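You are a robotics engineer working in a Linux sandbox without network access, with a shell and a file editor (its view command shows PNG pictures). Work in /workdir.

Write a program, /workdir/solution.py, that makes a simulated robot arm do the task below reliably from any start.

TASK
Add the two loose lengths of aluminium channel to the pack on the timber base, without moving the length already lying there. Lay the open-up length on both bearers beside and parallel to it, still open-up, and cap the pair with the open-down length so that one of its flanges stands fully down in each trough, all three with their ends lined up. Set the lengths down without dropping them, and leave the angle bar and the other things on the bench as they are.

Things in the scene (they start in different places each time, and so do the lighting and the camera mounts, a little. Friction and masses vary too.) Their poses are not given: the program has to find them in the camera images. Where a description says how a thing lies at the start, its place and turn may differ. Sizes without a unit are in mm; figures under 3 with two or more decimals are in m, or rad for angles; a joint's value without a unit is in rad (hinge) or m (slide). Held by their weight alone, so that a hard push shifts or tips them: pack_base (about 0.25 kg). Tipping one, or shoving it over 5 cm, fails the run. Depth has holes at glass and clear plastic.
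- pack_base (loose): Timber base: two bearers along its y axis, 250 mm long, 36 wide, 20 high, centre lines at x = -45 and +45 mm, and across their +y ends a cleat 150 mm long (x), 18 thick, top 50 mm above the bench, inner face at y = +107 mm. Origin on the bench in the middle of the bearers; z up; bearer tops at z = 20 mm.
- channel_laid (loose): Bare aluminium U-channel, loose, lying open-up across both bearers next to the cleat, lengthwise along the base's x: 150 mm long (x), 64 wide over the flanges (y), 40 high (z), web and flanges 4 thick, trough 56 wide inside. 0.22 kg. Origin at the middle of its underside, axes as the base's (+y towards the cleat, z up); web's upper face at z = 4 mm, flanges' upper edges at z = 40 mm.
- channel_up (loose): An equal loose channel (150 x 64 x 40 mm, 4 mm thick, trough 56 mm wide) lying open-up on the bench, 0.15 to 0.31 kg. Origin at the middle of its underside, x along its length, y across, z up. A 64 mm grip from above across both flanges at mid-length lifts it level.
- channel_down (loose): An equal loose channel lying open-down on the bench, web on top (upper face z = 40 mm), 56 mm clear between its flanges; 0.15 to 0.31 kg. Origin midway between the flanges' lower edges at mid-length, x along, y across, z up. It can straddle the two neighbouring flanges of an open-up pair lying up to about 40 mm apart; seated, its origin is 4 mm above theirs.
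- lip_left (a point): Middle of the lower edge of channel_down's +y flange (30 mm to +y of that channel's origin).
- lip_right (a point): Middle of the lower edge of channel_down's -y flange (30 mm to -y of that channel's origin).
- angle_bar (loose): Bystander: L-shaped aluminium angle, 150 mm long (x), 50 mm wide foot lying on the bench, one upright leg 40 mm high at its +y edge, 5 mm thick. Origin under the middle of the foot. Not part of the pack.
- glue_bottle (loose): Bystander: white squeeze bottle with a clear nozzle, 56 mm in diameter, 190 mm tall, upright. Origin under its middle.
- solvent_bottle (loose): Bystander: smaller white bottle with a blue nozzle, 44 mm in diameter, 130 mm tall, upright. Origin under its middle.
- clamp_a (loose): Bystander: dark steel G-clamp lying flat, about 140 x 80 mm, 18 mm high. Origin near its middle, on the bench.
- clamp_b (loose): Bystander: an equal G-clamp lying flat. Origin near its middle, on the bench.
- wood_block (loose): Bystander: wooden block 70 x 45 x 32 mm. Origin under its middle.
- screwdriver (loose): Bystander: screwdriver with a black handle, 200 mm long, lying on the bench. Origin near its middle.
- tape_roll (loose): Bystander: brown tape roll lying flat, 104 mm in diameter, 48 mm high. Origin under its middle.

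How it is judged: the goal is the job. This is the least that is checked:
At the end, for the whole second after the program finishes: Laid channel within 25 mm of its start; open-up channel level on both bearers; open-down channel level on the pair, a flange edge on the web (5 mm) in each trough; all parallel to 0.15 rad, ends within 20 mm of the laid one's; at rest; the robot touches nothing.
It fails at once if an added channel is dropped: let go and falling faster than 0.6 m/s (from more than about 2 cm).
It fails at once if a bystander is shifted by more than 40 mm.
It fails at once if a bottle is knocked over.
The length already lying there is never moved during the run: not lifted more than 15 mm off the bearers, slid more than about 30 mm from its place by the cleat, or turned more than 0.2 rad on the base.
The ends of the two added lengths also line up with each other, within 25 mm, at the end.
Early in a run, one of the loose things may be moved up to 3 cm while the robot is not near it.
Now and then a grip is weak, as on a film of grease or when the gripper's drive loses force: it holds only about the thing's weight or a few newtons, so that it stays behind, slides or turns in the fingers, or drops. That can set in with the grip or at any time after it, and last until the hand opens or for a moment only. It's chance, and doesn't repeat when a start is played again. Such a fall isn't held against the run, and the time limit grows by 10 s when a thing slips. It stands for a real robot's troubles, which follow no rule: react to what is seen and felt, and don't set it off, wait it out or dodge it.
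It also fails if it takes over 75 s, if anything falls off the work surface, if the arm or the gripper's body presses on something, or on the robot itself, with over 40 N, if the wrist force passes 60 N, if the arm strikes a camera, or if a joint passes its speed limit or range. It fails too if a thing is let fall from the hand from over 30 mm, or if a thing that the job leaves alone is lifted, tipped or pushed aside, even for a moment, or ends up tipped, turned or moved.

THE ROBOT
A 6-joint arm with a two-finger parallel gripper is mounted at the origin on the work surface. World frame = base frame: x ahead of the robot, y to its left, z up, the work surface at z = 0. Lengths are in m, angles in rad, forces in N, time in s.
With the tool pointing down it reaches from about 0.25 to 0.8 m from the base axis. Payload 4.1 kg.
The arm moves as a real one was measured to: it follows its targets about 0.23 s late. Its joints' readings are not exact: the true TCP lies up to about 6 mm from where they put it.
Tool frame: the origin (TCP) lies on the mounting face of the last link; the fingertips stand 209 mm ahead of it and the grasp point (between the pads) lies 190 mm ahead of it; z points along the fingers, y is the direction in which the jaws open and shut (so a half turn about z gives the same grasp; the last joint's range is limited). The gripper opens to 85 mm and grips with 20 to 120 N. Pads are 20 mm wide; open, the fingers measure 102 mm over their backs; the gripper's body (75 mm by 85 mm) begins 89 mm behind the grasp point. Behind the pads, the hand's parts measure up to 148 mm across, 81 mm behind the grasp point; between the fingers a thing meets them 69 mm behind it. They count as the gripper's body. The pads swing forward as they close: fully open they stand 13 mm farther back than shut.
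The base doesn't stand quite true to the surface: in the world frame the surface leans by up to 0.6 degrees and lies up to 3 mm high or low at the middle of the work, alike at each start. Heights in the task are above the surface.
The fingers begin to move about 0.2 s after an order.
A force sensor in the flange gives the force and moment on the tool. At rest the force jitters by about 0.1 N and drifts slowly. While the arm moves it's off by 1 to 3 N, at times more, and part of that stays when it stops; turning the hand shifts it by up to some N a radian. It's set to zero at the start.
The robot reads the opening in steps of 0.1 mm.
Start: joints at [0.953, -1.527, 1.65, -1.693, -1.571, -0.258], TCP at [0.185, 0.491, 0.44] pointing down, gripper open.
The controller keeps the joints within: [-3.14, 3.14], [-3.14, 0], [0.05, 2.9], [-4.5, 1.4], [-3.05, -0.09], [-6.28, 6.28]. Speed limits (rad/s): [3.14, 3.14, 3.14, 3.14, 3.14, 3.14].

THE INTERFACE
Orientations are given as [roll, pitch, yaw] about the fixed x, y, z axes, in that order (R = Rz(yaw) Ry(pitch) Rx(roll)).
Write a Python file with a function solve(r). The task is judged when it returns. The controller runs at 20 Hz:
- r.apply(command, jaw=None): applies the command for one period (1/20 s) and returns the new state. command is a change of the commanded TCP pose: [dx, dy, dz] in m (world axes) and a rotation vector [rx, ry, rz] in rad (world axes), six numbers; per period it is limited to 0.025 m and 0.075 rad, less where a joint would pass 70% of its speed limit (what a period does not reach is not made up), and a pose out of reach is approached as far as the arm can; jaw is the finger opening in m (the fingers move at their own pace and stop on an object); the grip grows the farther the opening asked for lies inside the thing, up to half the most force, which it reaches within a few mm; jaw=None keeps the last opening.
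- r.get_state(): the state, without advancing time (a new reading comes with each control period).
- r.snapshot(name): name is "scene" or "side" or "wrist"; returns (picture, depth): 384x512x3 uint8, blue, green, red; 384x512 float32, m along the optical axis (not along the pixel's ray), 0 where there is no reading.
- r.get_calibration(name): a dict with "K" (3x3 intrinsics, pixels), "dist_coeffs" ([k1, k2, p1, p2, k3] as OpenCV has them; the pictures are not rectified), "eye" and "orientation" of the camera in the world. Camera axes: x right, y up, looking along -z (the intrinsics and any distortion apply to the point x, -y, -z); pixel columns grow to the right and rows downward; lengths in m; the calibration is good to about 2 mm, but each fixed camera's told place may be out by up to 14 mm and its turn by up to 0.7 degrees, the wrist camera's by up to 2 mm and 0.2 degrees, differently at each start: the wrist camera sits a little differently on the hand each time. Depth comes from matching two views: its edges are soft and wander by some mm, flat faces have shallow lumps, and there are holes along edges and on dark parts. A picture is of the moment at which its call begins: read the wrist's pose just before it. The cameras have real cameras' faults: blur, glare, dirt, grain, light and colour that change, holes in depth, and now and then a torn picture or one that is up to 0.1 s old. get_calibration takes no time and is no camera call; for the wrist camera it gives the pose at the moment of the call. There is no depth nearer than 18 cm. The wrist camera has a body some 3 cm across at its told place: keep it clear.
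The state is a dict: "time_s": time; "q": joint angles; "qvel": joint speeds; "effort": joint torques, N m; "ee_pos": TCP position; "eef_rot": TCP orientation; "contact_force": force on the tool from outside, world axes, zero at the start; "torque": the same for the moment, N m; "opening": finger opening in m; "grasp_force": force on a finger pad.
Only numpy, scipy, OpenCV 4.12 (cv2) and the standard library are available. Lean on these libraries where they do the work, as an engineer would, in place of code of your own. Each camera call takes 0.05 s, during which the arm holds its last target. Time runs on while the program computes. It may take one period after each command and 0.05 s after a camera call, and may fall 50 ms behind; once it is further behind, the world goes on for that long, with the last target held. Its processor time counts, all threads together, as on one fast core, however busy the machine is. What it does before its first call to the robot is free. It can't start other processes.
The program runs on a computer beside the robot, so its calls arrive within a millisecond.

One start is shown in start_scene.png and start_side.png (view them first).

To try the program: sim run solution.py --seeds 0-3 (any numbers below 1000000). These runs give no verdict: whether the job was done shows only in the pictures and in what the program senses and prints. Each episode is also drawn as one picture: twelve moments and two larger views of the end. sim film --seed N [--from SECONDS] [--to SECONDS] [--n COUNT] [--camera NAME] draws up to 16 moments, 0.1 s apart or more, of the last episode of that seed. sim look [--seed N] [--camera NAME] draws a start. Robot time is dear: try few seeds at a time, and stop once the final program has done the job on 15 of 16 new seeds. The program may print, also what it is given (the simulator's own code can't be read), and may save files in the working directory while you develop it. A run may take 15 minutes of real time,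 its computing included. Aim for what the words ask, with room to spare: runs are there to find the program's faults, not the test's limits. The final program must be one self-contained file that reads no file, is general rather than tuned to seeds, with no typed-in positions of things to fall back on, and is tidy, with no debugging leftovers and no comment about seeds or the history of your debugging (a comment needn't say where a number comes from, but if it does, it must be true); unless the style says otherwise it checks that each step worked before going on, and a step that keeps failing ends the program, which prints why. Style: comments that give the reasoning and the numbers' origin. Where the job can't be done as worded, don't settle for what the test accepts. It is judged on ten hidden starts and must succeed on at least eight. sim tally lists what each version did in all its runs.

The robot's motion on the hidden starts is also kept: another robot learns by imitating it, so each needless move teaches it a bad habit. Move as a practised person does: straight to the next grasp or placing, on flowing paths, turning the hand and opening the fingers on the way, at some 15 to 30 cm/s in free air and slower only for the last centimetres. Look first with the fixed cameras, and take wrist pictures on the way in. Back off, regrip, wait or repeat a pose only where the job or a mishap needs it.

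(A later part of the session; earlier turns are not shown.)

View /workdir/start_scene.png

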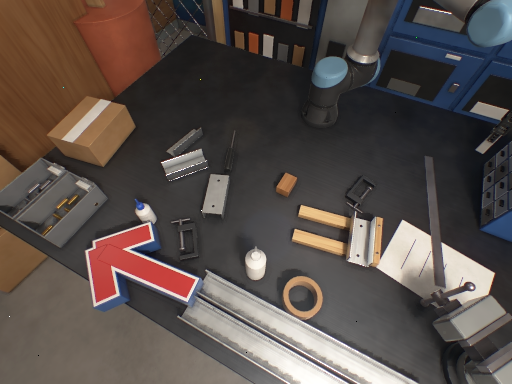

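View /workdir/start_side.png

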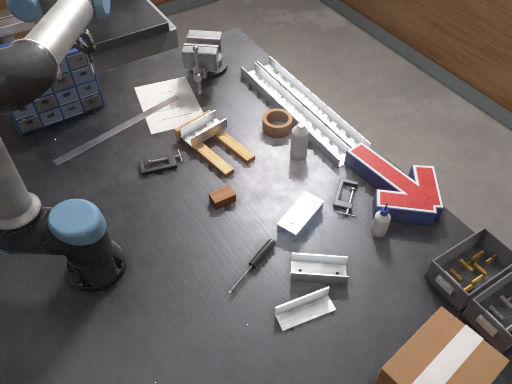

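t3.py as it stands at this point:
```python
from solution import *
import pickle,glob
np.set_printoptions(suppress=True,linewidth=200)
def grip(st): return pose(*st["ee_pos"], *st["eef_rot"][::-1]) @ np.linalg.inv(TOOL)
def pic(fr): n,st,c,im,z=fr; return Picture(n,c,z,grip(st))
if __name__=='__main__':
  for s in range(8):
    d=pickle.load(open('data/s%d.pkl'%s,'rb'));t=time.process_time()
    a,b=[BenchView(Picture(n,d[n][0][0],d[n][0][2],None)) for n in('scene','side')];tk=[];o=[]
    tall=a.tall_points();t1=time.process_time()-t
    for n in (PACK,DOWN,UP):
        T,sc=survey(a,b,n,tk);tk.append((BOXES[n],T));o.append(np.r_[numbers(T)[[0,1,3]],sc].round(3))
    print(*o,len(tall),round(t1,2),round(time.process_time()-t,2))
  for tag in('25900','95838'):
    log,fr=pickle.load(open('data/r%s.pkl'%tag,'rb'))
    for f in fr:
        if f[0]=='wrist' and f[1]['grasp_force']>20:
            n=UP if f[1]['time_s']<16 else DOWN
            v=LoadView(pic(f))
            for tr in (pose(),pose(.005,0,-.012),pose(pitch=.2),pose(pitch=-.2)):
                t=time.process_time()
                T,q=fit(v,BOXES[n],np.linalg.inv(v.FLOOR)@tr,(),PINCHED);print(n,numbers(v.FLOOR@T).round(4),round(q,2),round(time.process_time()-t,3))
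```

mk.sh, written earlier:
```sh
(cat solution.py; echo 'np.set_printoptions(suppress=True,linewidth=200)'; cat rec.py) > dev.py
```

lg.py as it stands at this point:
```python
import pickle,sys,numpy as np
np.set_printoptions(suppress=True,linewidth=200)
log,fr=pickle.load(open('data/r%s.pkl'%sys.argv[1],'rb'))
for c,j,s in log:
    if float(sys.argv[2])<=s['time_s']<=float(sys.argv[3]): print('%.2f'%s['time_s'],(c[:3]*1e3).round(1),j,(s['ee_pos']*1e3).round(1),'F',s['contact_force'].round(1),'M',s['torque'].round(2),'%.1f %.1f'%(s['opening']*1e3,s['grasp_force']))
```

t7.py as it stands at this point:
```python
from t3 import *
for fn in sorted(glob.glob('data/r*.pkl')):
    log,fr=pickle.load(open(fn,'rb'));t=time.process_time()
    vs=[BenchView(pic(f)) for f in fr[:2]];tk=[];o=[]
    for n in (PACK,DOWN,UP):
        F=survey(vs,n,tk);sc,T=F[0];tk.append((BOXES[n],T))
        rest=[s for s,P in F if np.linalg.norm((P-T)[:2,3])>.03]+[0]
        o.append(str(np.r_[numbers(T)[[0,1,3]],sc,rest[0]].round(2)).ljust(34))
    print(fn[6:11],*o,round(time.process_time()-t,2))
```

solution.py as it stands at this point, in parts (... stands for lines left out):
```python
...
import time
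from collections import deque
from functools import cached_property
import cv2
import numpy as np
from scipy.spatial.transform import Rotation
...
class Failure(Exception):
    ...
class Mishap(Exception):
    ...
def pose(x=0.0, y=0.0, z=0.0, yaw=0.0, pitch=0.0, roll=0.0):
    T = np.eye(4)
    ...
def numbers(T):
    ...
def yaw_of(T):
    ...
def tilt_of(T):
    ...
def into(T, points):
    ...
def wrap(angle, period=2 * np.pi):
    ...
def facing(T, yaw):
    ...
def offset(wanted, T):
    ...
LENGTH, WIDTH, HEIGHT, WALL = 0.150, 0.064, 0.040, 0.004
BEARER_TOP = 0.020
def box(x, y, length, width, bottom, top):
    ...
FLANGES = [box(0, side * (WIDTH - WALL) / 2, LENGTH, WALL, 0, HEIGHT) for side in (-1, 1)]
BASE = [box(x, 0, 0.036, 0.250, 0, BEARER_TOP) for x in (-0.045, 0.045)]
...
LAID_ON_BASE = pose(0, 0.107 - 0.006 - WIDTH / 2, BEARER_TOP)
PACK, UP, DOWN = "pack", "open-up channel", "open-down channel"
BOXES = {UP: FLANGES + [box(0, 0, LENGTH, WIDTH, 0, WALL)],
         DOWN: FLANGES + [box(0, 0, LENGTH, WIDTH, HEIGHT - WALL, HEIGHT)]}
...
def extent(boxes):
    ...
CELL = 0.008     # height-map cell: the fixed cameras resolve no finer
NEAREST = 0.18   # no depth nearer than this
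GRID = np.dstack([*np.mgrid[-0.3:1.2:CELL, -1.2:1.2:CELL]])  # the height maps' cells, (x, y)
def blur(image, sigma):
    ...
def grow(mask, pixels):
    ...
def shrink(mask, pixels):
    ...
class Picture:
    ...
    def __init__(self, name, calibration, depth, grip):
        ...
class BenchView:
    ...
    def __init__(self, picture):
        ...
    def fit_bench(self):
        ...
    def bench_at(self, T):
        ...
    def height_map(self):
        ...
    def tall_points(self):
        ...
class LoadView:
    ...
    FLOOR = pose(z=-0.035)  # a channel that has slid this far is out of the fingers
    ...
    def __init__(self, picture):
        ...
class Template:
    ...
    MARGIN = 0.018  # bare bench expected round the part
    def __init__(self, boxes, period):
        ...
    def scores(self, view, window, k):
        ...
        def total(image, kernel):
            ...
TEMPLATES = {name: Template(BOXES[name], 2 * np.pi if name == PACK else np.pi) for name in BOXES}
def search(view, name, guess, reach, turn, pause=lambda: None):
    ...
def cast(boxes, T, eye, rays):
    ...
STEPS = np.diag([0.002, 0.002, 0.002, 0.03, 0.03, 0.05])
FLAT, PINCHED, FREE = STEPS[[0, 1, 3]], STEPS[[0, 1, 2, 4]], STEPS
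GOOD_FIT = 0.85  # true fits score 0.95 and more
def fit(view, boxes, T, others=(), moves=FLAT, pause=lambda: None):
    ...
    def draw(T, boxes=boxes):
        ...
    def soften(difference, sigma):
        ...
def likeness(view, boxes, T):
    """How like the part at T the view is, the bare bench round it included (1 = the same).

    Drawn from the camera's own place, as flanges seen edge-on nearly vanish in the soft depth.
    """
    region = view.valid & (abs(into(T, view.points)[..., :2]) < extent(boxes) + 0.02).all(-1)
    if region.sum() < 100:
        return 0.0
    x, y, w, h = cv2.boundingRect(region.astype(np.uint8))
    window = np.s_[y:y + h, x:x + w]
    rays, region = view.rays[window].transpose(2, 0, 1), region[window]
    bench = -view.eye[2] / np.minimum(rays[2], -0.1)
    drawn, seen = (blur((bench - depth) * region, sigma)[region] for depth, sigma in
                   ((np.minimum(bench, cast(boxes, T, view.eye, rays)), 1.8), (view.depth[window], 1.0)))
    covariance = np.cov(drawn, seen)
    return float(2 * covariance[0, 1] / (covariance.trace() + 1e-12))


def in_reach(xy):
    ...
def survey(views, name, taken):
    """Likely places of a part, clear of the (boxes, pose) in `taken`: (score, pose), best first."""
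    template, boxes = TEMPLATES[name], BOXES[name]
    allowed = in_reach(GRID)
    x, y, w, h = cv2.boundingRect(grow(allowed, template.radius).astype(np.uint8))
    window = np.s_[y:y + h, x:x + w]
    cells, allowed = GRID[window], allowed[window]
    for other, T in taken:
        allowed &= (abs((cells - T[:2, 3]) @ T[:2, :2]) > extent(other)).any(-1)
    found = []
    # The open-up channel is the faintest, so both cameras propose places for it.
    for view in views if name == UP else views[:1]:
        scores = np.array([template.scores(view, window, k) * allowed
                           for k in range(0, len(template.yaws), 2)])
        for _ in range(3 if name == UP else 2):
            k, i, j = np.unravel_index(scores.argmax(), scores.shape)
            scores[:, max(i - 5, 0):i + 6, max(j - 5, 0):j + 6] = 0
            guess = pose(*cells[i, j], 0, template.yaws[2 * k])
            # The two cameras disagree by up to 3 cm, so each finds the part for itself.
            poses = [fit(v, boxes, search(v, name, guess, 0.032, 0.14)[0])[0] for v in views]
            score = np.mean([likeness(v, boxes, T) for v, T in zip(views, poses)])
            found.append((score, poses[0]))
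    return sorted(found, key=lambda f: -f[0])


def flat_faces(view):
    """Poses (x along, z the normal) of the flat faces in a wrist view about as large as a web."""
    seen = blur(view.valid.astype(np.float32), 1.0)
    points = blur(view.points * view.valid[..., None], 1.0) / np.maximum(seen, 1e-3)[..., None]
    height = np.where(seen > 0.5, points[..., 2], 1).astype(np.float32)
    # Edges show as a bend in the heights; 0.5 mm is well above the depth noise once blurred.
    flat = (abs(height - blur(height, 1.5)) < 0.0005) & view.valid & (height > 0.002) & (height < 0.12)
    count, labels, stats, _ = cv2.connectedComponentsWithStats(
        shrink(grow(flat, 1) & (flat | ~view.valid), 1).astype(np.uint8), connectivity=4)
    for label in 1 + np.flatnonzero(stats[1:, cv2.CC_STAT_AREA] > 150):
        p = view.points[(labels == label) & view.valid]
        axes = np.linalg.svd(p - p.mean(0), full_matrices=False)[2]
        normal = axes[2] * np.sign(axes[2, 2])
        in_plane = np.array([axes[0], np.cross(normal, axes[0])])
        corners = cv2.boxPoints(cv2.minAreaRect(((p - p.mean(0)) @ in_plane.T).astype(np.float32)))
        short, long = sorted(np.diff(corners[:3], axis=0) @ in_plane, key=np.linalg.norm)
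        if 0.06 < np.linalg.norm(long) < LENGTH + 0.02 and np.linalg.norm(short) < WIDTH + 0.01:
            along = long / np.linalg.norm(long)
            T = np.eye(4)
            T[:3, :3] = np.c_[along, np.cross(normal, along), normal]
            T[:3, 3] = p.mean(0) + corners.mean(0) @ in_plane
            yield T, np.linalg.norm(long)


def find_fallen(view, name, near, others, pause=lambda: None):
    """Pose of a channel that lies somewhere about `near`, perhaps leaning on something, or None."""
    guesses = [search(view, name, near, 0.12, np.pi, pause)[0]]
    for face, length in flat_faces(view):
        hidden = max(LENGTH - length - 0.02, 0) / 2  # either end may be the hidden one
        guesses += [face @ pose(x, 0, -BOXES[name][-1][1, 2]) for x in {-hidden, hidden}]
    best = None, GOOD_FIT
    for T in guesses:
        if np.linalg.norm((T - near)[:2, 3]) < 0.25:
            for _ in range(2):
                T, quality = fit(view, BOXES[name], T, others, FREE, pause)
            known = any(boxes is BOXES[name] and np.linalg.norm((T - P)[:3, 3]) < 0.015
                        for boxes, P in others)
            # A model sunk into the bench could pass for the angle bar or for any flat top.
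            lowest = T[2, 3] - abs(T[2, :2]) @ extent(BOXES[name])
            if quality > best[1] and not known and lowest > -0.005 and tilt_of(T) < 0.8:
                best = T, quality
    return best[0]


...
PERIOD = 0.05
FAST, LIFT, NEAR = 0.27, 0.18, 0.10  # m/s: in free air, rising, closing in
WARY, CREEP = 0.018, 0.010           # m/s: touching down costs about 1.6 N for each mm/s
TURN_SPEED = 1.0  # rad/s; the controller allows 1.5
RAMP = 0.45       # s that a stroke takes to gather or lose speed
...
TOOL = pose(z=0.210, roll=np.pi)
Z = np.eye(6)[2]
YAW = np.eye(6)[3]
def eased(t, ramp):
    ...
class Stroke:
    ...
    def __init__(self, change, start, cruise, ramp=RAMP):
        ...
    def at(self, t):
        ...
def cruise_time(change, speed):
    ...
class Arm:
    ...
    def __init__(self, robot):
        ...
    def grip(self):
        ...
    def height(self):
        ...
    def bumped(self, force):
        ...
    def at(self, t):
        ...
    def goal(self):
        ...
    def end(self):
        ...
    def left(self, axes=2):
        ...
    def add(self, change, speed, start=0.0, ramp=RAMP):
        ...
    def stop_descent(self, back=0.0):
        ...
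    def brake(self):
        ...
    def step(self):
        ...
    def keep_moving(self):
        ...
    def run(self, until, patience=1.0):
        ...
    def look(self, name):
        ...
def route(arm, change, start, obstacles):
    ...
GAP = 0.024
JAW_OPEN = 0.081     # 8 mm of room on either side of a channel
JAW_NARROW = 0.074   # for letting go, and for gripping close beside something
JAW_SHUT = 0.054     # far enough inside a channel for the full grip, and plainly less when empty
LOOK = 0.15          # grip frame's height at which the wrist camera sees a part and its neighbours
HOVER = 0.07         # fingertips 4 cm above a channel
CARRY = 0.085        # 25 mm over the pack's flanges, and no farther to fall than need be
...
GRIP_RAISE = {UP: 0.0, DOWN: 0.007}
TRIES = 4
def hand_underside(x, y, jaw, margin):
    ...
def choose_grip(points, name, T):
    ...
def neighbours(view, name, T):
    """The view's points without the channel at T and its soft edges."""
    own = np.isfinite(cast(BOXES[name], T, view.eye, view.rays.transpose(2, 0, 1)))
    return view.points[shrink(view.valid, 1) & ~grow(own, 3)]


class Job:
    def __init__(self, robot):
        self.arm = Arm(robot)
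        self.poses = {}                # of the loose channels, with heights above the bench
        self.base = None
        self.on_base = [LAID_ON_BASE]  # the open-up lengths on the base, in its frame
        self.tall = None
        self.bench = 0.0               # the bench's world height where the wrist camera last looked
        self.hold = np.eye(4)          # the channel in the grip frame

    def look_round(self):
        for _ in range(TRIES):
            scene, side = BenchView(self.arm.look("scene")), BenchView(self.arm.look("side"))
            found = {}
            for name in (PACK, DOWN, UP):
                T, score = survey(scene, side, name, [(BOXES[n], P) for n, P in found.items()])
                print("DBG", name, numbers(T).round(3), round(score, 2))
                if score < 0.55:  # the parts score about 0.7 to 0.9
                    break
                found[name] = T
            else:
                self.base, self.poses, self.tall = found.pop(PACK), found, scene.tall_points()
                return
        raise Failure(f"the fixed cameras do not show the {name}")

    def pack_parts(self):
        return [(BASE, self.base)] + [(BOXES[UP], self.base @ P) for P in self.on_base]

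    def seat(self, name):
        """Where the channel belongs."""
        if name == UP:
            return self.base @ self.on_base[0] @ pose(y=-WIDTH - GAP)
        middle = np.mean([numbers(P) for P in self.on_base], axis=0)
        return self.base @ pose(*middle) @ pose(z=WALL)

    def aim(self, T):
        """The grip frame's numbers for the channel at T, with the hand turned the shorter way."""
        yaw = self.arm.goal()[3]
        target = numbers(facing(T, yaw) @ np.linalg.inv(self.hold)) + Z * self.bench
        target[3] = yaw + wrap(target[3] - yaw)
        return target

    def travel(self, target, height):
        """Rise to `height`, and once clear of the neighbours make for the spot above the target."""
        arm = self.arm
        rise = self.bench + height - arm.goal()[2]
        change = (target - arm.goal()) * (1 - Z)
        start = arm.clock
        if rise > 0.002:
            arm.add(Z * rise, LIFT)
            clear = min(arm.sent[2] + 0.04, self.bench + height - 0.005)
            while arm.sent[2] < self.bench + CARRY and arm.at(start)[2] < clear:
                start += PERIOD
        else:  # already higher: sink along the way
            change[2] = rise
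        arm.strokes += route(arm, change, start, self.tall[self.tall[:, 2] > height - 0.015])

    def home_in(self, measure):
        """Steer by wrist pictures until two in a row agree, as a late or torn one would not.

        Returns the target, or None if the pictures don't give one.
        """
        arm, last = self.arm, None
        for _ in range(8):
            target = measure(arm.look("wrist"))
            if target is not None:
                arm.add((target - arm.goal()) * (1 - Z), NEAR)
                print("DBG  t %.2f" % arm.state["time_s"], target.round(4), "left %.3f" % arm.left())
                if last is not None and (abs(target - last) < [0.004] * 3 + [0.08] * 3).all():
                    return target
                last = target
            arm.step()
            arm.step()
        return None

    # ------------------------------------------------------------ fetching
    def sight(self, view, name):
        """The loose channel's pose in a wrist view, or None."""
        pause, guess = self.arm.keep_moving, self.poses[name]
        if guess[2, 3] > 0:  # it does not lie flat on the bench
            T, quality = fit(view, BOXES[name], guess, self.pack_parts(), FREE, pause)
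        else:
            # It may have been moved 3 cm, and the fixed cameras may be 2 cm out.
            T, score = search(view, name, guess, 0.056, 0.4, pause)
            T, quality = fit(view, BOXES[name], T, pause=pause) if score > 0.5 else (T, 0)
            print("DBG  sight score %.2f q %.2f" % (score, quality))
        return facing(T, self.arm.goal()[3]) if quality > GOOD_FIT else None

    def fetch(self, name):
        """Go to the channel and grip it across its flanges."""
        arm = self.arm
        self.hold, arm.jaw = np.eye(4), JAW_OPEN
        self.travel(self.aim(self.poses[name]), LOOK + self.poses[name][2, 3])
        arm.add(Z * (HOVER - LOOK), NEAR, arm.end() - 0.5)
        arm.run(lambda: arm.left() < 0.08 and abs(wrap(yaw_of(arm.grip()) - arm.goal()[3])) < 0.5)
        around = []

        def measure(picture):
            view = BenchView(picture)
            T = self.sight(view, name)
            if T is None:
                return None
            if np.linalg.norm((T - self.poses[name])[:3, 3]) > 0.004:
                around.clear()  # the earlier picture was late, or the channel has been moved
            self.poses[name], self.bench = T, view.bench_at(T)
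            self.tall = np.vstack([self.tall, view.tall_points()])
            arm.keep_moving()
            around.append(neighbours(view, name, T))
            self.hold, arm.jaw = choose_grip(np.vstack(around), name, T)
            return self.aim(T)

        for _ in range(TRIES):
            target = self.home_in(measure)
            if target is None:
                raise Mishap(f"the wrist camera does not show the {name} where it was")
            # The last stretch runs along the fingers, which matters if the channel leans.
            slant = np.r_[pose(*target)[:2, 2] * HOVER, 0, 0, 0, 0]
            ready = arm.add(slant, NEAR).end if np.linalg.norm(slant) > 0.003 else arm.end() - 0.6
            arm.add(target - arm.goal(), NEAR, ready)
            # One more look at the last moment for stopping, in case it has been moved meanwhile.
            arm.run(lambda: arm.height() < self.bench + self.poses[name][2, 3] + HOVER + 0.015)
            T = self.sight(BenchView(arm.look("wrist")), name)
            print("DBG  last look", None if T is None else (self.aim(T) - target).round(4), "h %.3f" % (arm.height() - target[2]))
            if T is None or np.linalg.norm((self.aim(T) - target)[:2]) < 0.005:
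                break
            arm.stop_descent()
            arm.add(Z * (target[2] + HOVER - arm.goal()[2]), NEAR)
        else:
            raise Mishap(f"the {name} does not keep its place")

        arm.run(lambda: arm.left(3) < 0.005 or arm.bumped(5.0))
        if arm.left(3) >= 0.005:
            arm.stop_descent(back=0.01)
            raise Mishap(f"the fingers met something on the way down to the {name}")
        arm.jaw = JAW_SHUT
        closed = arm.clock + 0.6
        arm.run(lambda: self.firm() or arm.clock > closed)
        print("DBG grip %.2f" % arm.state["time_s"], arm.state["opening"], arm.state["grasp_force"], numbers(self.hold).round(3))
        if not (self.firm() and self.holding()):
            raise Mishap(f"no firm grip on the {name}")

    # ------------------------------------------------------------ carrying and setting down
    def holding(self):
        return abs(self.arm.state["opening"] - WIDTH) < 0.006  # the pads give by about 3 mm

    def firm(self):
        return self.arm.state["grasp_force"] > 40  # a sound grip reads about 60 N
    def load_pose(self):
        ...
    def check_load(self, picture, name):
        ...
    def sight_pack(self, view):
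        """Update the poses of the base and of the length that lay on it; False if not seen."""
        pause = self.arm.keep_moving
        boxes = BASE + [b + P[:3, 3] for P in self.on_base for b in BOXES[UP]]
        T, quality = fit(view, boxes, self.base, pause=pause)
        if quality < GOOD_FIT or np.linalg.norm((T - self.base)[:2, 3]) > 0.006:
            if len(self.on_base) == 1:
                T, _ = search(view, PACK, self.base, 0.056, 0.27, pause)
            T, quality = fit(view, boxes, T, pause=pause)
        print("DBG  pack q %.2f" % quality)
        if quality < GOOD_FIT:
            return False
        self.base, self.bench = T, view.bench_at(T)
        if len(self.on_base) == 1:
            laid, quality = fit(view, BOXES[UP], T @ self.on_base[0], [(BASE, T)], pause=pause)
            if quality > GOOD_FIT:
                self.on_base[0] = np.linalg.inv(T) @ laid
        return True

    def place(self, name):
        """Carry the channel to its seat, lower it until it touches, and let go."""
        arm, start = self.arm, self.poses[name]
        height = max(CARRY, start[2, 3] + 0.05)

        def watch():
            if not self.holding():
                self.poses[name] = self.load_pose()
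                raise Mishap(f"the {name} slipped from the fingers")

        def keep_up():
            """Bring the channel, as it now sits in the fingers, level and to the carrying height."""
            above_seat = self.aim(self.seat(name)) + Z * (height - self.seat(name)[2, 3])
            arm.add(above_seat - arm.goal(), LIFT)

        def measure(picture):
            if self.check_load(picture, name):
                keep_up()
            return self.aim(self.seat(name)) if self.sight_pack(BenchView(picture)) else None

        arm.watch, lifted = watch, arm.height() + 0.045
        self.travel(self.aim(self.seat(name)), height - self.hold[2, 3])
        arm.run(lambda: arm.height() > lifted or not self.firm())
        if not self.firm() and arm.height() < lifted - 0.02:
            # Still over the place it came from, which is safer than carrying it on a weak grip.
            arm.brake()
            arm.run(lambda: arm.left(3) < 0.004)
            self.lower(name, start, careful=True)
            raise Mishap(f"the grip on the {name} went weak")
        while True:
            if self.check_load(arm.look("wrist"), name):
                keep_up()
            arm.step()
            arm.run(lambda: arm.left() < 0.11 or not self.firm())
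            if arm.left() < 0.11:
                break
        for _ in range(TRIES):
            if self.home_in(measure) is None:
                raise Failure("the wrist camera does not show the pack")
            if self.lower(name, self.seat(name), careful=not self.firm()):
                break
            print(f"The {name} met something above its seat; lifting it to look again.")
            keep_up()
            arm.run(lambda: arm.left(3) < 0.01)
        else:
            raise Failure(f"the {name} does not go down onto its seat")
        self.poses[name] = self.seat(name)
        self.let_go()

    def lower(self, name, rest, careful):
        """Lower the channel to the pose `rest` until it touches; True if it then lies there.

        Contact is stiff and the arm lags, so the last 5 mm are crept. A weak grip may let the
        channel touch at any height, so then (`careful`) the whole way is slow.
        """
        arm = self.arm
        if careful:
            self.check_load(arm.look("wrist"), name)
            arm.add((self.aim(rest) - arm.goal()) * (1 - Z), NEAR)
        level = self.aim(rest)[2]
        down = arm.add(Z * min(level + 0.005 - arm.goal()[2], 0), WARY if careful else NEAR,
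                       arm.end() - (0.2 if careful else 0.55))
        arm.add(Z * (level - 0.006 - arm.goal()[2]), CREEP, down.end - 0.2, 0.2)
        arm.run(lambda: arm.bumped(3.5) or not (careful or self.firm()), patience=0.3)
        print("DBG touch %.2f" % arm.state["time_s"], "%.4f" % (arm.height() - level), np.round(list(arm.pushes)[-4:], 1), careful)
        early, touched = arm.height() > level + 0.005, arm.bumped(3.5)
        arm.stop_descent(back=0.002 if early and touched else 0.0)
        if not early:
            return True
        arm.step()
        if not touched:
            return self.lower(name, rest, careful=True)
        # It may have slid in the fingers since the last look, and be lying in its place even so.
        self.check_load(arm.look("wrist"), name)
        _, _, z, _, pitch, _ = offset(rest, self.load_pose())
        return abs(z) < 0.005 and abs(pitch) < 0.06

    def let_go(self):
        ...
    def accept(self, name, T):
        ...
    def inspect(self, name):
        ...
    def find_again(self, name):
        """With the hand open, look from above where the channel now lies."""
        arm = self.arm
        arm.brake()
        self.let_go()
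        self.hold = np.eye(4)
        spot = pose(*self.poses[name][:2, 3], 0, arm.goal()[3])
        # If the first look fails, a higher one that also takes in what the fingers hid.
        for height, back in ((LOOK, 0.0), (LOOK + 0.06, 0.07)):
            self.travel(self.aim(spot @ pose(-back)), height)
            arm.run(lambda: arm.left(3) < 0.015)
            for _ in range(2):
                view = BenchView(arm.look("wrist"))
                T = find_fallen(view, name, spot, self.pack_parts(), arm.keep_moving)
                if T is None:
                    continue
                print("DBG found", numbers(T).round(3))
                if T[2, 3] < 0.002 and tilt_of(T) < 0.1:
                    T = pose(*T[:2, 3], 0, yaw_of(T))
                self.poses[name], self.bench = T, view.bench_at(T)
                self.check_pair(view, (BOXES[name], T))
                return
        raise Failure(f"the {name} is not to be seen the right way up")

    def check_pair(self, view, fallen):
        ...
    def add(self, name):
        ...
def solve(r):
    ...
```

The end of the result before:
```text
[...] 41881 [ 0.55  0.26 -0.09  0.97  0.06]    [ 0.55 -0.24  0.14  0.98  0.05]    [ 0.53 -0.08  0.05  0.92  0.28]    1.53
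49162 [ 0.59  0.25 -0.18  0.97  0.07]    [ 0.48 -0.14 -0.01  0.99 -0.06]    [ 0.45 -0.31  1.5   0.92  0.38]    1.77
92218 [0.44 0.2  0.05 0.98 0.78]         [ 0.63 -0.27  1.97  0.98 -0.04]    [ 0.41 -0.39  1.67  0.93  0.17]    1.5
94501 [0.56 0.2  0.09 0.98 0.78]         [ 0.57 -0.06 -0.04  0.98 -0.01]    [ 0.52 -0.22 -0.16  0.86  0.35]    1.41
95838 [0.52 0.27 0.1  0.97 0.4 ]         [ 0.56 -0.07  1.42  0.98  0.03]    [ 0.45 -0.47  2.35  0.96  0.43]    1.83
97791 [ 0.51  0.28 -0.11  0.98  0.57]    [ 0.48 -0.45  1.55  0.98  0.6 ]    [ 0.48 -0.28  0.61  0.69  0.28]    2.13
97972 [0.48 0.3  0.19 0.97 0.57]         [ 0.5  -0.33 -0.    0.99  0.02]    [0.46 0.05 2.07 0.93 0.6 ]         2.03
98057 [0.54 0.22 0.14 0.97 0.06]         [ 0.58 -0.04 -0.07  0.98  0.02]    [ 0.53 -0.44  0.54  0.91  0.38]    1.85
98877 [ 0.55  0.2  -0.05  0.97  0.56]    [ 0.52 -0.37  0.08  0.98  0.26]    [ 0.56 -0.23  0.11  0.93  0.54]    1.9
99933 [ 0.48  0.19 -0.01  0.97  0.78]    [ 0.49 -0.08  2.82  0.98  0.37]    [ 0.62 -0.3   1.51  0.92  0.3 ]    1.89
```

```bash
cd /workdir; cat > t8.py <<'E'
from t3 import *
import solution as S
src=open('solution.py').read()
for sg in('1.8','2.4','3.0'):
  ns={};exec(src.replace('rays)), 1.8)','rays)), %s)'%sg),ns)
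  print(sg)
  for tag in('14613','97791','26840','18783','33568','06335','32564','09507'):
    log,fr=pickle.load(open('data/r%s.pkl'%tag,'rb'))
    vs=[BenchView(pic(f)) for f in fr[:2]];tk=[]
    for n in (PACK,DOWN): tk.append((BOXES[n],survey(vs,n,tk)[0][1]))
    F=ns['survey'](vs,UP,tk)
    print(' ',tag,[(round(float(s),2),round(float(np.linalg.norm((P-F[0][1])[:2,3])),2)) for s,P in F])
E
python3 t8.py
```

```text
1.8
  14613 [(0.61, 0.0), (0.61, 0.0), (0.4, 0.21), (0.2, 1.02), (-0.02, 0.99), (-0.05, 0.93)]
  97791 [(0.69, 0.0), (0.69, 0.0), (0.28, 1.02), (0.26, 1.08), (0.25, 1.05), (0.08, 1.04)]
  26840 [(0.77, 0.0), (0.77, 0.0), (0.75, 0.0), (0.53, 0.0), (0.06, 1.21), (0.05, 1.15)]
  18783 [(0.79, 0.0), (0.79, 0.0), (0.79, 0.0), (0.36, 0.39), (0.24, 0.9), (0.24, 0.9)]
  33568 [(0.95, 0.0), (0.95, 0.0), (0.76, 0.06), (0.57, 0.06), (0.13, 0.77), (-0.01, 0.87)]
  06335 [(0.91, 0.0), (0.91, 0.0), (0.91, 0.0), (0.73, 0.06), (0.64, 0.06), (0.63, 0.06)]
  32564 [(0.83, 0.0), (0.83, 0.0), (0.74, 0.01), (0.7, 0.17), (0.31, 0.09), (0.09, 1.0)]
  09507 [(0.96, 0.0), (0.96, 0.0), (0.96, 0.0), (0.7, 0.05), (0.05, 0.99), (-0.03, 0.94)]
2.4
  14613 [(0.57, 0.0), (0.57, 0.0), (0.38, 0.21), (0.18, 1.02), (-0.02, 0.99), (-0.05, 0.93)]
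  97791 [(0.63, 0.0), (0.63, 0.0), (0.25, 1.02), (0.23, 1.08), (0.23, 1.05), (0.07, 1.04)]
  26840 [(0.71, 0.0), (0.71, 0.0), (0.69, 0.0), (0.48, 0.0), (0.05, 1.15), (0.04, 1.21)]
  18783 [(0.74, 0.0), (0.74, 0.0), (0.74, 0.0), (0.36, 0.39), (0.22, 0.9), (0.22, 0.9)]
  33568 [(0.93, 0.0), (0.93, 0.0), (0.75, 0.06), (0.56, 0.06), (0.11, 0.77), (-0.01, 0.87)]
  06335 [(0.88, 0.0), (0.87, 0.0), (0.87, 0.0), (0.71, 0.06), (0.63, 0.06), (0.63, 0.06)]
  32564 [(0.8, 0.0), (0.8, 0.0), (0.71, 0.01), (0.7, 0.17), (0.35, 0.09), (0.08, 1.0)]
  09507 [(0.93, 0.0), (0.93, 0.0), (0.93, 0.0), (0.7, 0.05), (0.04, 0.99), (-0.03, 0.94)]
3.0
  14613 [(0.51, 0.0), (0.51, 0.0), (0.34, 0.21), (0.16, 1.02), (-0.02, 0.99), (-0.05, 0.93)]
  97791 [(0.54, 0.0), (0.54, 0.0), (0.23, 1.02), (0.21, 1.05), (0.21, 1.08), (0.07, 1.04)]
  26840 [(0.62, 0.0), (0.62, 0.0), (0.61, 0.0), (0.41, 0.0), (0.04, 1.15), (0.03, 1.21)]
  18783 [(0.67, 0.0), (0.67, 0.0), (0.67, 0.0), (0.34, 0.39), (0.19, 0.9), (0.19, 0.9)]
  33568 [(0.87, 0.0), (0.87, 0.0), (0.72, 0.06), (0.52, 0.06), (0.09, 0.77), (-0.02, 0.87)]
  06335 [(0.8, 0.0), (0.8, 0.0), (0.8, 0.0), (0.65, 0.06), (0.59, 0.06), (0.59, 0.06)]
  32564 [(0.73, 0.0), (0.73, 0.0), (0.68, 0.17), (0.64, 0.01), (0.37, 0.09), (0.07, 1.0)]
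  09507 [(0.88, 0.0), (0.88, 0.0), (0.88, 0.0), (0.68, 0.05), (0.04, 0.99), (-0.03, 0.94)]
```

```bash
cd /workdir; cat > e5.py <<'E'
exec(open('ed.py').read())
rep("rays)), 1.8)","rays)), 1.3)")
between("    found = []\n    # The open-up","def flat_faces",'''    found = []
    for view in views:
        # Every other turn is enough to propose a place.
        scores = np.array([template.scores(view, window, k) * allowed
                           for k in range(0, len(template.yaws), 2)])
        for _ in range(3):
            k, i, j = np.unravel_index(scores.argmax(), scores.shape)
            scores[:, max(i - 5, 0):i + 6, max(j - 5, 0):j + 6] = 0
            guess = pose(*cells[i, j], 0, template.yaws[2 * k])
            # The two cameras disagree by up to 3 cm, so each finds the part for itself.
            poses = [fit(v, boxes, search(v, name, guess, 0.032, 0.14)[0])[0] for v in views]
            score = np.mean([likeness(v, boxes, T) for v, T in zip(views, poses)])
            if score > 0.92:  # look-alikes reach about 0.8
                return [poses[0]]
            if score > 0.4:   # an open-up channel seen end-on by both cameras scores about 0.6
                found.append((score, poses[0]))
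    places = []
    for _, T in sorted(found, key=lambda f: -f[0]):
        if all(np.linalg.norm((T - P)[:2, 3]) > 0.03 for P in places):
            places.append(T)
    return places


''')
rep("clear of the (boxes, pose) in `taken`: (score, pose), best first.","clear of the (boxes, pose) in `taken`, the best first.")
rep("        if np.linalg.norm((T - near)[:2, 3]) < 0.25:","        if np.linalg.norm((T - near)[:2, 3]) < 0.25 and in_reach(T[:2, 3]):")
between("    def look_round(","    def pack_parts",'''    def look_round(self):
        """Find the pack, the two channels and the tall things with the fixed cameras."""
        for _ in range(TRIES):
            views = [BenchView(self.arm.look(camera)) for camera in ("scene", "side")]
            found = {}
            for name in (PACK, DOWN, UP):
                places = survey(views, name, [(BOXES[n], P) for n, P in found.items()])
                print("DBG", name, [numbers(T).round(3) for T in places])
                if not places:
                    break
                found[name], *self.other_places[name] = places
            else:
                self.base, self.poses, self.tall = found.pop(PACK), found, views[0].tall_points()
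                return
        raise Failure(f"the fixed cameras do not show the {name}")

''')
rep("        self.base = None\n","        self.other_places = {}         # second guesses, until the wrist camera has seen the part\n        self.base = None\n")
rep("            self.poses[name], self.bench = T, view.bench_at(T)\n            self.tall","            self.poses[name], self.other_places[name], self.bench = T, [], view.bench_at(T)\n            self.tall")
rep('''        raise Failure(f"the {name} is not to be seen the right way up")
''','''        if not self.other_places[name]:
            raise Failure(f"the {name} is not to be seen the right way up")
        self.poses[name] = self.other_places[name].pop(0)
''')
between("        arm.jaw = JAW_SHUT\n","    # ------------------------------------------------------------ carrying",'''        self.close(name)

    def close(self, name):
        """Close the fingers on the channel, and once more if the grip comes out weak."""
        arm = self.arm
        for _ in range(2):
            arm.jaw, closed = JAW_SHUT, arm.clock + 0.6
            arm.run(lambda: self.firm() or arm.clock > closed)
            print("DBG grip %.2f" % arm.state["time_s"], arm.state["opening"], arm.state["grasp_force"], numbers(self.hold).round(3))
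            if not self.holding():
                break
            if self.firm():
                return
            self.let_go()
        raise Mishap(f"no firm grip on the {name}")

''')
rep('''            if len(self.on_base) == 1:
                T, _ = search(view, PACK, self.base, 0.056, 0.27, pause)
            T, quality = fit(view, boxes, T, pause=pause)
''','''            guess, _ = search(view, PACK, self.base, 0.056, 0.27, pause)
            T, quality = max(fit(view, boxes, guess, pause=pause), (T, quality), key=lambda f: f[1])
''')
between("        arm.run(lambda: arm.height() > lifted or not self.firm())","        for _ in range(TRIES):\n            if self.home_in(measure) is None",'''        arm.run(lambda: arm.height() > lifted or not self.firm())
        if not self.firm() and arm.height() < lifted - 0.025:
            arm.step()
            if not self.firm():
                # Hardly off the place it came from: safer to grip afresh than to carry it so.
                arm.brake()
                arm.run(lambda: arm.left(3) < 0.004)
                self.lower(name, start, careful=True)
                raise Mishap(f"the grip on the {name} went weak")
        # One look at the load once it is up, and more for as long as the grip feels weak.
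        while True:
            sound = self.firm()
            if self.check_load(arm.look("wrist"), name):
                keep_up()
            arm.step()
            arm.step()
            if sound:
                arm.run(lambda: arm.left() < 0.11 or not self.firm())
            if arm.left() < 0.11:
                break
''')
between("        Contact is stiff and the arm lags","        arm.run(lambda: arm.bumped(3.5)",'''        Contact is stiff and the arm lags, so the last 5 mm are crept. A weak grip may let the
        channel slide and touch early, so then (`careful`) the last 25 mm are slow.
        """
        arm = self.arm
        if careful:
            self.check_load(arm.look("wrist"), name)
            arm.add((self.aim(rest) - arm.goal()) * (1 - Z), NEAR)
        level = self.aim(rest)[2]
        stages = [(0.025, NEAR), (0.005, WARY)] if careful else [(0.005, NEAR)]
        start = arm.end() - (0.2 if careful else 0.55)
        for above, speed in stages + [(-0.006, CREEP)]:
            if arm.goal()[2] > level + above:
                ramp = RAMP if speed == NEAR else 0.2
                start = arm.add(Z * (level + above - arm.goal()[2]), speed, start, ramp).end - 0.2
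''')
open('solution.py','w').write(s)
E
python3 e5.py; cat > t7.py <<'E'
from t3 import *
for fn in sorted(glob.glob('data/r*.pkl')):
    log,fr=pickle.load(open(fn,'rb'));t=time.process_time()
    vs=[BenchView(pic(f)) for f in fr[:2]];tk=[];o=[]
    for n in (PACK,DOWN,UP):
        F=survey(vs,n,tk);T=F[0];tk.append((BOXES[n],T))
        o.append(str(np.r_[numbers(T)[[0,1,3]],len(F)].round(2)).ljust(27))
    print(fn[6:11],*o,round(time.process_time()-t,2))
E
python3 t7.py; sh mk.sh; sim run dev.py --seeds 16,20-26 > o.txt; grep -vE "DBG  (t |sight|pack|last|load)|DBG (pack|open|inspect)|drawn|printed" o.txt
```

```text
01579 [ 0.46  0.25 -0.12  1.  ]   [ 0.43 -0.22  2.61  1.  ]   [ 0.56 -0.09  0.03  1.  ]   1.91
04806 [ 0.5   0.23 -0.03  1.  ]   [ 0.63 -0.03  2.8   1.  ]   [ 0.47 -0.32  0.2   1.  ]   1.22
06335 [ 0.5   0.15 -0.05  1.  ]   [ 0.43 -0.48  0.69  1.  ]   [ 0.44 -0.28  0.35  2.  ]   1.76
06762 [ 0.46  0.35 -0.09  1.  ]   [ 0.52 -0.46  2.08  1.  ]   [ 0.55 -0.12  0.01  1.  ]   1.18
09507 [0.54 0.17 0.26 1.  ]       [ 0.43 -0.34  0.96  1.  ]   [ 0.56 -0.14  2.09  1.  ]   1.32
12940 [ 0.51  0.32 -0.01  1.  ]   [ 0.52 -0.26  2.83  1.  ]   [ 0.49 -0.06  1.93  1.  ]   1.16
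13325 [ 0.52  0.2  -0.03  1.  ]   [ 0.55 -0.23 -0.02  1.  ]   [ 0.52 -0.37  0.1   1.  ]   0.89
13501 [0.55 0.17 0.13 1.  ]       [ 0.48 -0.33  2.45  1.  ]   [ 0.61 -0.21  2.87  1.  ]   1.03
13564 [0.55 0.32 0.19 1.  ]       [ 0.44 -0.38  1.13  1.  ]   [ 0.59 -0.    2.1   1.  ]   1.84
14613 [0.55 0.23 0.11 1.  ]       [ 0.43 -0.39  2.29  1.  ]   [ 0.6  -0.16  0.85  1.  ]   1.83
15450 [ 0.55  0.22 -0.08  1.  ]   [ 0.51 -0.07  3.01  1.  ]   [ 0.56 -0.36  0.02  2.  ]   1.73
17384 [0.5  0.25 0.14 1.  ]       [ 0.51 -0.    2.33  1.  ]   [ 0.49 -0.4   1.5   1.  ]   1.39
17976 [0.43 0.3  0.17 1.  ]       [0.55 0.   0.62 1.  ]       [ 0.6  -0.3   0.24  2.  ]   1.44
18783 [ 0.46  0.17 -0.13  1.  ]   [0.62 0.04 2.39 1.  ]       [ 0.5  -0.09  0.25  1.  ]   1.37
18862 [ 0.53  0.25 -0.16  1.  ]   [ 0.43 -0.1   0.1   1.  ]   [ 0.45 -0.27  0.31  1.  ]   1.4
19766 [ 0.55  0.2  -0.17  1.  ]   [ 0.39 -0.2   2.97  1.  ]   [ 0.52 -0.06  1.02  1.  ]   1.4
21552 [0.46 0.29 0.11 1.  ]       [ 0.43 -0.24  0.5   1.  ]   [ 0.56 -0.16  1.86  1.  ]   0.93
21561 [ 0.55  0.26 -0.09  1.  ]   [ 0.52 -0.07  0.06  1.  ]   [ 0.52 -0.37  0.12  1.  ]   1.43
23194 [ 0.52  0.32 -0.14  1.  ]   [ 0.48 -0.3   0.12  1.  ]   [ 0.48 -0.05  0.5   1.  ]   1.42
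23911 [0.55 0.28 0.08 1.  ]       [ 0.57 -0.08  0.06  1.  ]   [ 0.52 -0.41  0.41  1.  ]   1.33
24232 [ 0.54  0.14 -0.18  1.  ]   [ 0.47 -0.18  2.35  1.  ]   [ 0.65 -0.24  0.39  1.  ]   1.32
25602 [ 0.57  0.25 -0.01  1.  ]   [ 0.59 -0.23  3.    1.  ]   [ 0.45 -0.45  0.93  1.  ]   1.37
25801 [0.53 0.26 0.04 1.  ]       [ 0.56 -0.08 -0.05  1.  ]   [ 0.5  -0.23  0.06  1.  ]   1.99
25900 [ 0.55  0.2  -0.18  1.  ]   [ 0.46 -0.06  1.45  1.  ]   [ 0.6  -0.3   2.24  1.  ]   1.38
26840 [0.55 0.18 0.19 1.  ]       [ 0.48 -0.21  1.86  1.  ]   [ 0.58 -0.32  0.88  1.  ]   1.58
28125 [0.52 0.2  0.08 1.  ]       [ 0.54 -0.21  3.01  1.  ]   [ 0.55 -0.08  0.01  2.  ]   1.41
29844 [0.56 0.33 0.13 1.  ]       [ 0.35 -0.33  0.92  1.  ]   [ 0.6  -0.36  2.55  1.  ]   0.89
29886 [ 0.58  0.23 -0.06  1.  ]   [ 0.52 -0.07  0.05  1.  ]   [ 0.53 -0.38  0.05  2.  ]   1.56
30207 [0.55 0.24 0.14 1.  ]       [ 0.67 -0.15  0.69  1.  ]   [ 0.57 -0.04  2.19  1.  ]   1.15
30553 [ 0.55  0.19 -0.04  1.  ]   [ 0.57 -0.09 -0.07  1.  ]   [ 0.55 -0.37 -0.12  1.  ]   1.22
32514 [0.53 0.21 0.04 1.  ]       [ 0.43 -0.39  2.2   1.  ]   [ 0.45 -0.18  2.62  1.  ]   1.2
32564 [0.47 0.28 0.15 1.  ]       [ 0.55 -0.08  0.54  1.  ]   [ 0.41 -0.24  1.08  2.  ]   1.46
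33568 [0.48 0.3  0.12 1.  ]       [ 0.56 -0.38  1.76  1.  ]   [0.54 0.02 2.23 1.  ]       1.01
33876 [ 0.54  0.15 -0.16  1.  ]   [ 0.45 -0.09  2.31  1.  ]   [ 0.41 -0.34  2.74  1.  ]   1.3
34915 [ 0.53  0.35 -0.03  1.  ]   [ 0.4  -0.33  1.68  1.  ]   [ 0.58 -0.26  0.12  1.  ]   2.01
35179 [0.49 0.25 0.18 1.  ]       [ 0.49 -0.28  2.1   1.  ]   [ 0.48 -0.08  1.05  2.  ]   1.93
35335 [0.52 0.23 0.01 1.  ]       [ 0.52 -0.4   0.18  1.  ]   [ 0.58 -0.09 -0.03  1.  ]   1.5
36382 [0.5  0.23 0.2  1.  ]       [ 0.42 -0.19  0.31  1.  ]   [ 0.5  -0.34  0.95  1.  ]   2.01
36543 [0.55 0.24 0.15 1.  ]       [ 0.65 -0.19  1.54  1.  ]   [ 0.44 -0.12  0.23  1.  ]   1.65
36654 [0.54 0.23 0.14 1.  ]       [ 0.57 -0.08  0.19  1.  ]   [ 0.51 -0.38 -0.02  1.  ]   1.34
37991 [ 0.56  0.22 -0.04  1.  ]   [ 0.56 -0.21  0.    1.  ]   [ 0.51 -0.36 -0.12  1.  ]   1.24
38097 [ 0.55  0.24 -0.08  1.  ]   [0.56 0.01 0.04 1.  ]       [ 0.49 -0.41  0.49  1.  ]   1.54
41881 [ 0.55  0.26 -0.09  1.  ]   [ 0.55 -0.24  0.14  1.  ]   [ 0.53 -0.08  0.05  1.  ]   1.92
49162 [ 0.59  0.25 -0.18  1.  ]   [ 0.48 -0.14 -0.01  1.  ]   [ 0.45 -0.31  1.5   1.  ]   1.89
92218 [0.44 0.2  0.05 1.  ]       [ 0.63 -0.27  1.97  1.  ]   [ 0.41 -0.39  1.67  1.  ]   1.16
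94501 [0.56 0.2  0.09 1.  ]       [ 0.57 -0.06 -0.04  1.  ]   [ 0.52 -0.22 -0.16  1.  ]   1.75
95838 [0.52 0.27 0.1  1.  ]       [ 0.56 -0.07  1.42  1.  ]   [ 0.45 -0.47  2.35  1.  ]   0.98
97791 [ 0.51  0.28 -0.11  1.  ]   [ 0.48 -0.45  1.55  1.  ]   [ 0.48 -0.28  0.61  1.  ]   1.68
97972 [0.48 0.3  0.19 1.  ]       [ 0.5  -0.33 -0.    1.  ]   [0.46 0.05 2.07 2.  ]       1.67
98057 [0.54 0.22 0.14 1.  ]       [ 0.58 -0.04 -0.07  1.  ]   [ 0.53 -0.44  0.54  1.  ]   1.38
98877 [ 0.55  0.2  -0.05  1.  ]   [ 0.52 -0.37  0.08  1.  ]   [ 0.56 -0.23  0.11  2.  ]   1.37
99933 [ 0.48  0.19 -0.01  1.  ]   [ 0.49 -0.08  2.82  1.  ]   [ 0.62 -0.3   1.51  1.  ]   1.43
seed 16: ran (23.66 s, 1.06 s of it while the program computed)
  peaks (forces smoothed over 0.04 s; joint_speed as a share of its limit): {'wrist_N': 14.06, 'joint_speed': 0.34}
    DBG grip 6.16 0.06148 65.10888576507568 [ 0.  0. -0.  0.  0.  0.]
    DBG touch 10.21 0.0008 [-1.1 -1.2  0.7  8.6] False
    DBG accept [ 0.0012  0.0006 -0.0003 -0.0026 -0.0018  0.011 ]
    DBG grip 15.71 0.061056 62.650506182042136 [ 0.     0.    -0.007  0.     0.     0.   ]
    DBG touch 20.76 0.0004 [-1.3 -1.2  0.4  5.5] False
    DBG accept [ 0.0003  0.0005 -0.0004  0.0003 -0.0075  0.0009]
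    The pack is complete.
    REC 14613
seed 20: ran (23.38 s, 0.93 s of it while the program computed)
  peaks (forces smoothed over 0.04 s; joint_speed as a share of its limit): {'wrist_N': 15.02, 'joint_speed': 0.32}
    DBG grip 5.83 0.061586 63.001309633255005 [ 0.  0. -0.  0.  0.  0.]
    DBG touch 9.98 0.0010 [-1.1 -1.2 -0.9  7.6] False
    DBG accept [-0.0002  0.0004 -0.0005  0.0012 -0.0067  0.0059]
    DBG grip 15.43 0.061162 63.09292048215866 [ 0.     0.    -0.007  0.     0.     0.   ]
    DBG touch 20.48 0.0007 [-1.4 -2.2 -2.   6.4] False
    DBG accept [ 0.0006 -0.0007 -0.0007 -0.0053 -0.0129 -0.017 ]
    The pack is complete.
    REC 01166
seed 21: ran (21.9 s, 1.0 s of it while the program computed)
  peaks (forces smoothed over 0.04 s; joint_speed as a share of its limit): {'wrist_N': 14.14, 'joint_speed': 0.24}
    DBG grip 6.65 0.06148 65.85069985370865 [ 0.  0. -0.  0.  0.  0.]
    DBG touch 11.25 0.0009 [-1.4 -1.8 -0.8  8.7] False
    DBG accept [ 0.0009 -0.0006 -0.0001 -0.0046 -0.0083 -0.0217]
    DBG grip 15.45 0.061162 62.47436374425888 [ 0.     0.    -0.007  0.     0.     0.   ]
    DBG touch 19.00 0.0004 [-2.1 -2.3 -2.1  4.6] False
    DBG accept [ 0.001   0.0003 -0.0004 -0.0016 -0.0047  0.0039]
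    The pack is complete.
    REC 30825
seed 22: ran (23.85 s, 1.1 s of it while the program computed)
  peaks (forces smoothed over 0.04 s; joint_speed as a share of its limit): {'wrist_N': 15.06, 'joint_speed': 0.26}
    DBG grip 5.85 0.061692000000000004 62.81303644180298 [ 0.  0. -0.  0.  0.  0.]
    DBG touch 10.15 0.0006 [-1.6 -1.4 -0.7  6. ] False
    DBG accept [ 0.001  -0.001  -0.0004  0.0013 -0.0075 -0.0276]
    DBG grip 15.80 0.061162 63.81986349821091 [ 0.     0.    -0.007  0.     0.     0.   ]
    DBG touch 20.95 0.0004 [-2.1 -2.3 -1.4  5.1] False
    DBG accept [ 0.0005  0.0001 -0.      0.0016  0.0068  0.0076]
    The pack is complete.
    REC 30995
seed 23: ran (23.59 s, 1.44 s of it while the program computed)
  peaks (forces smoothed over 0.04 s; joint_speed as a share of its limit): {'wrist_N': 14.93, 'joint_speed': 0.39}
    DBG grip 5.94 0.061374 63.00901160342619 [ 0.  0. -0.  0.  0.  0.]
    DBG touch 9.59 0.0012 [-1.5 -1.7  0.7 10.1] False
    DBG accept [-0.0002 -0.0008 -0.0004 -0.0021  0.0045 -0.0483]
    DBG grip 15.39 0.060844 61.02952351793647 [ 0.     0.    -0.007  0.     0.     0.   ]
    DBG touch 20.69 0.0010 [-1.1 -1.4 -0.8  4.9] False
    DBG accept [-0.0003  0.0001 -0.001   0.0064  0.0016 -0.0064]
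    The pack is complete.
    REC 23655
seed 24: ran (23.73 s, 1.33 s of it while the program computed)
  peaks (forces smoothed over 0.04 s; joint_speed as a share of its limit): {'wrist_N': 13.9, 'joint_speed': 0.44}
    DBG grip 6.33 0.061586 65.55489420890808 [ 0.  0. -0.  0.  0.  0.]
    DBG touch 10.43 0.0006 [-2.3 -1.9 -0.1  6.9] False
    DBG accept [-0.0008  0.0016 -0.0005  0.0048 -0.0094  0.0041]
    DBG grip 15.88 0.061268 63.495809733867645 [ 0.     0.    -0.007  0.     0.     0.   ]
    DBG touch 20.83 0.0003 [-2.5 -2.6 -0.   2.7] False
    DBG accept [ 0.001   0.0017 -0.     -0.0024 -0.0015 -0.0101]
    The pack is complete.
    REC 20720
seed 25: ran (19.82 s, 0.52 s of it while the program computed)
  peaks (forces smoothed over 0.04 s; joint_speed as a share of its limit): {'wrist_N': 14.91, 'joint_speed': 0.31}
    DBG grip 5.47 0.06148 64.47435810696334 [ 0.  0. -0.  0.  0.  0.]
    DBG touch 9.22 0.0015 [-1.4 -1.5 -1.3  3.3] False
    DBG accept [-0.0001 -0.0013 -0.0005 -0.0018  0.001  -0.0015]
    DBG grip 13.37 0.061056 62.6812885212712 [ 0.     0.    -0.007  0.     0.     0.   ]
    DBG touch 16.92 0.0010 [-1.4 -1.3 -0.8  4.2] False
    DBG accept [ 0.0005 -0.0011 -0.0006  0.002   0.0007  0.0004]
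    The pack is complete.
    REC 11106
seed 26: ran (21.92 s, 0.62 s of it while the program computed)
  peaks (forces smoothed over 0.04 s; joint_speed as a share of its limit): {'wrist_N': 17.23, 'joint_speed': 0.36}
    DBG grip 6.22 0.061374 65.71627938566962 [ 0.  0. -0.  0.  0.  0.]
    DBG touch 11.22 0.0014 [-2.5 -2.2 -2.4  7.4] False
    DBG accept [-0.0002  0.0002 -0.0005 -0.003   0.0015 -0.0133]
    DBG grip 15.38 0.061162 60.87532818077307 [ 0.     0.    -0.007  0.     0.     0.   ]
    DBG touch 19.02 0.0003 [-2.6 -2.4 -2.6  2.2] False
    DBG accept [ 0.0011  0.0013 -0.0006  0.0038 -0.0045  0.017 ]
    The pack is complete.
    REC 17979
8 run
```

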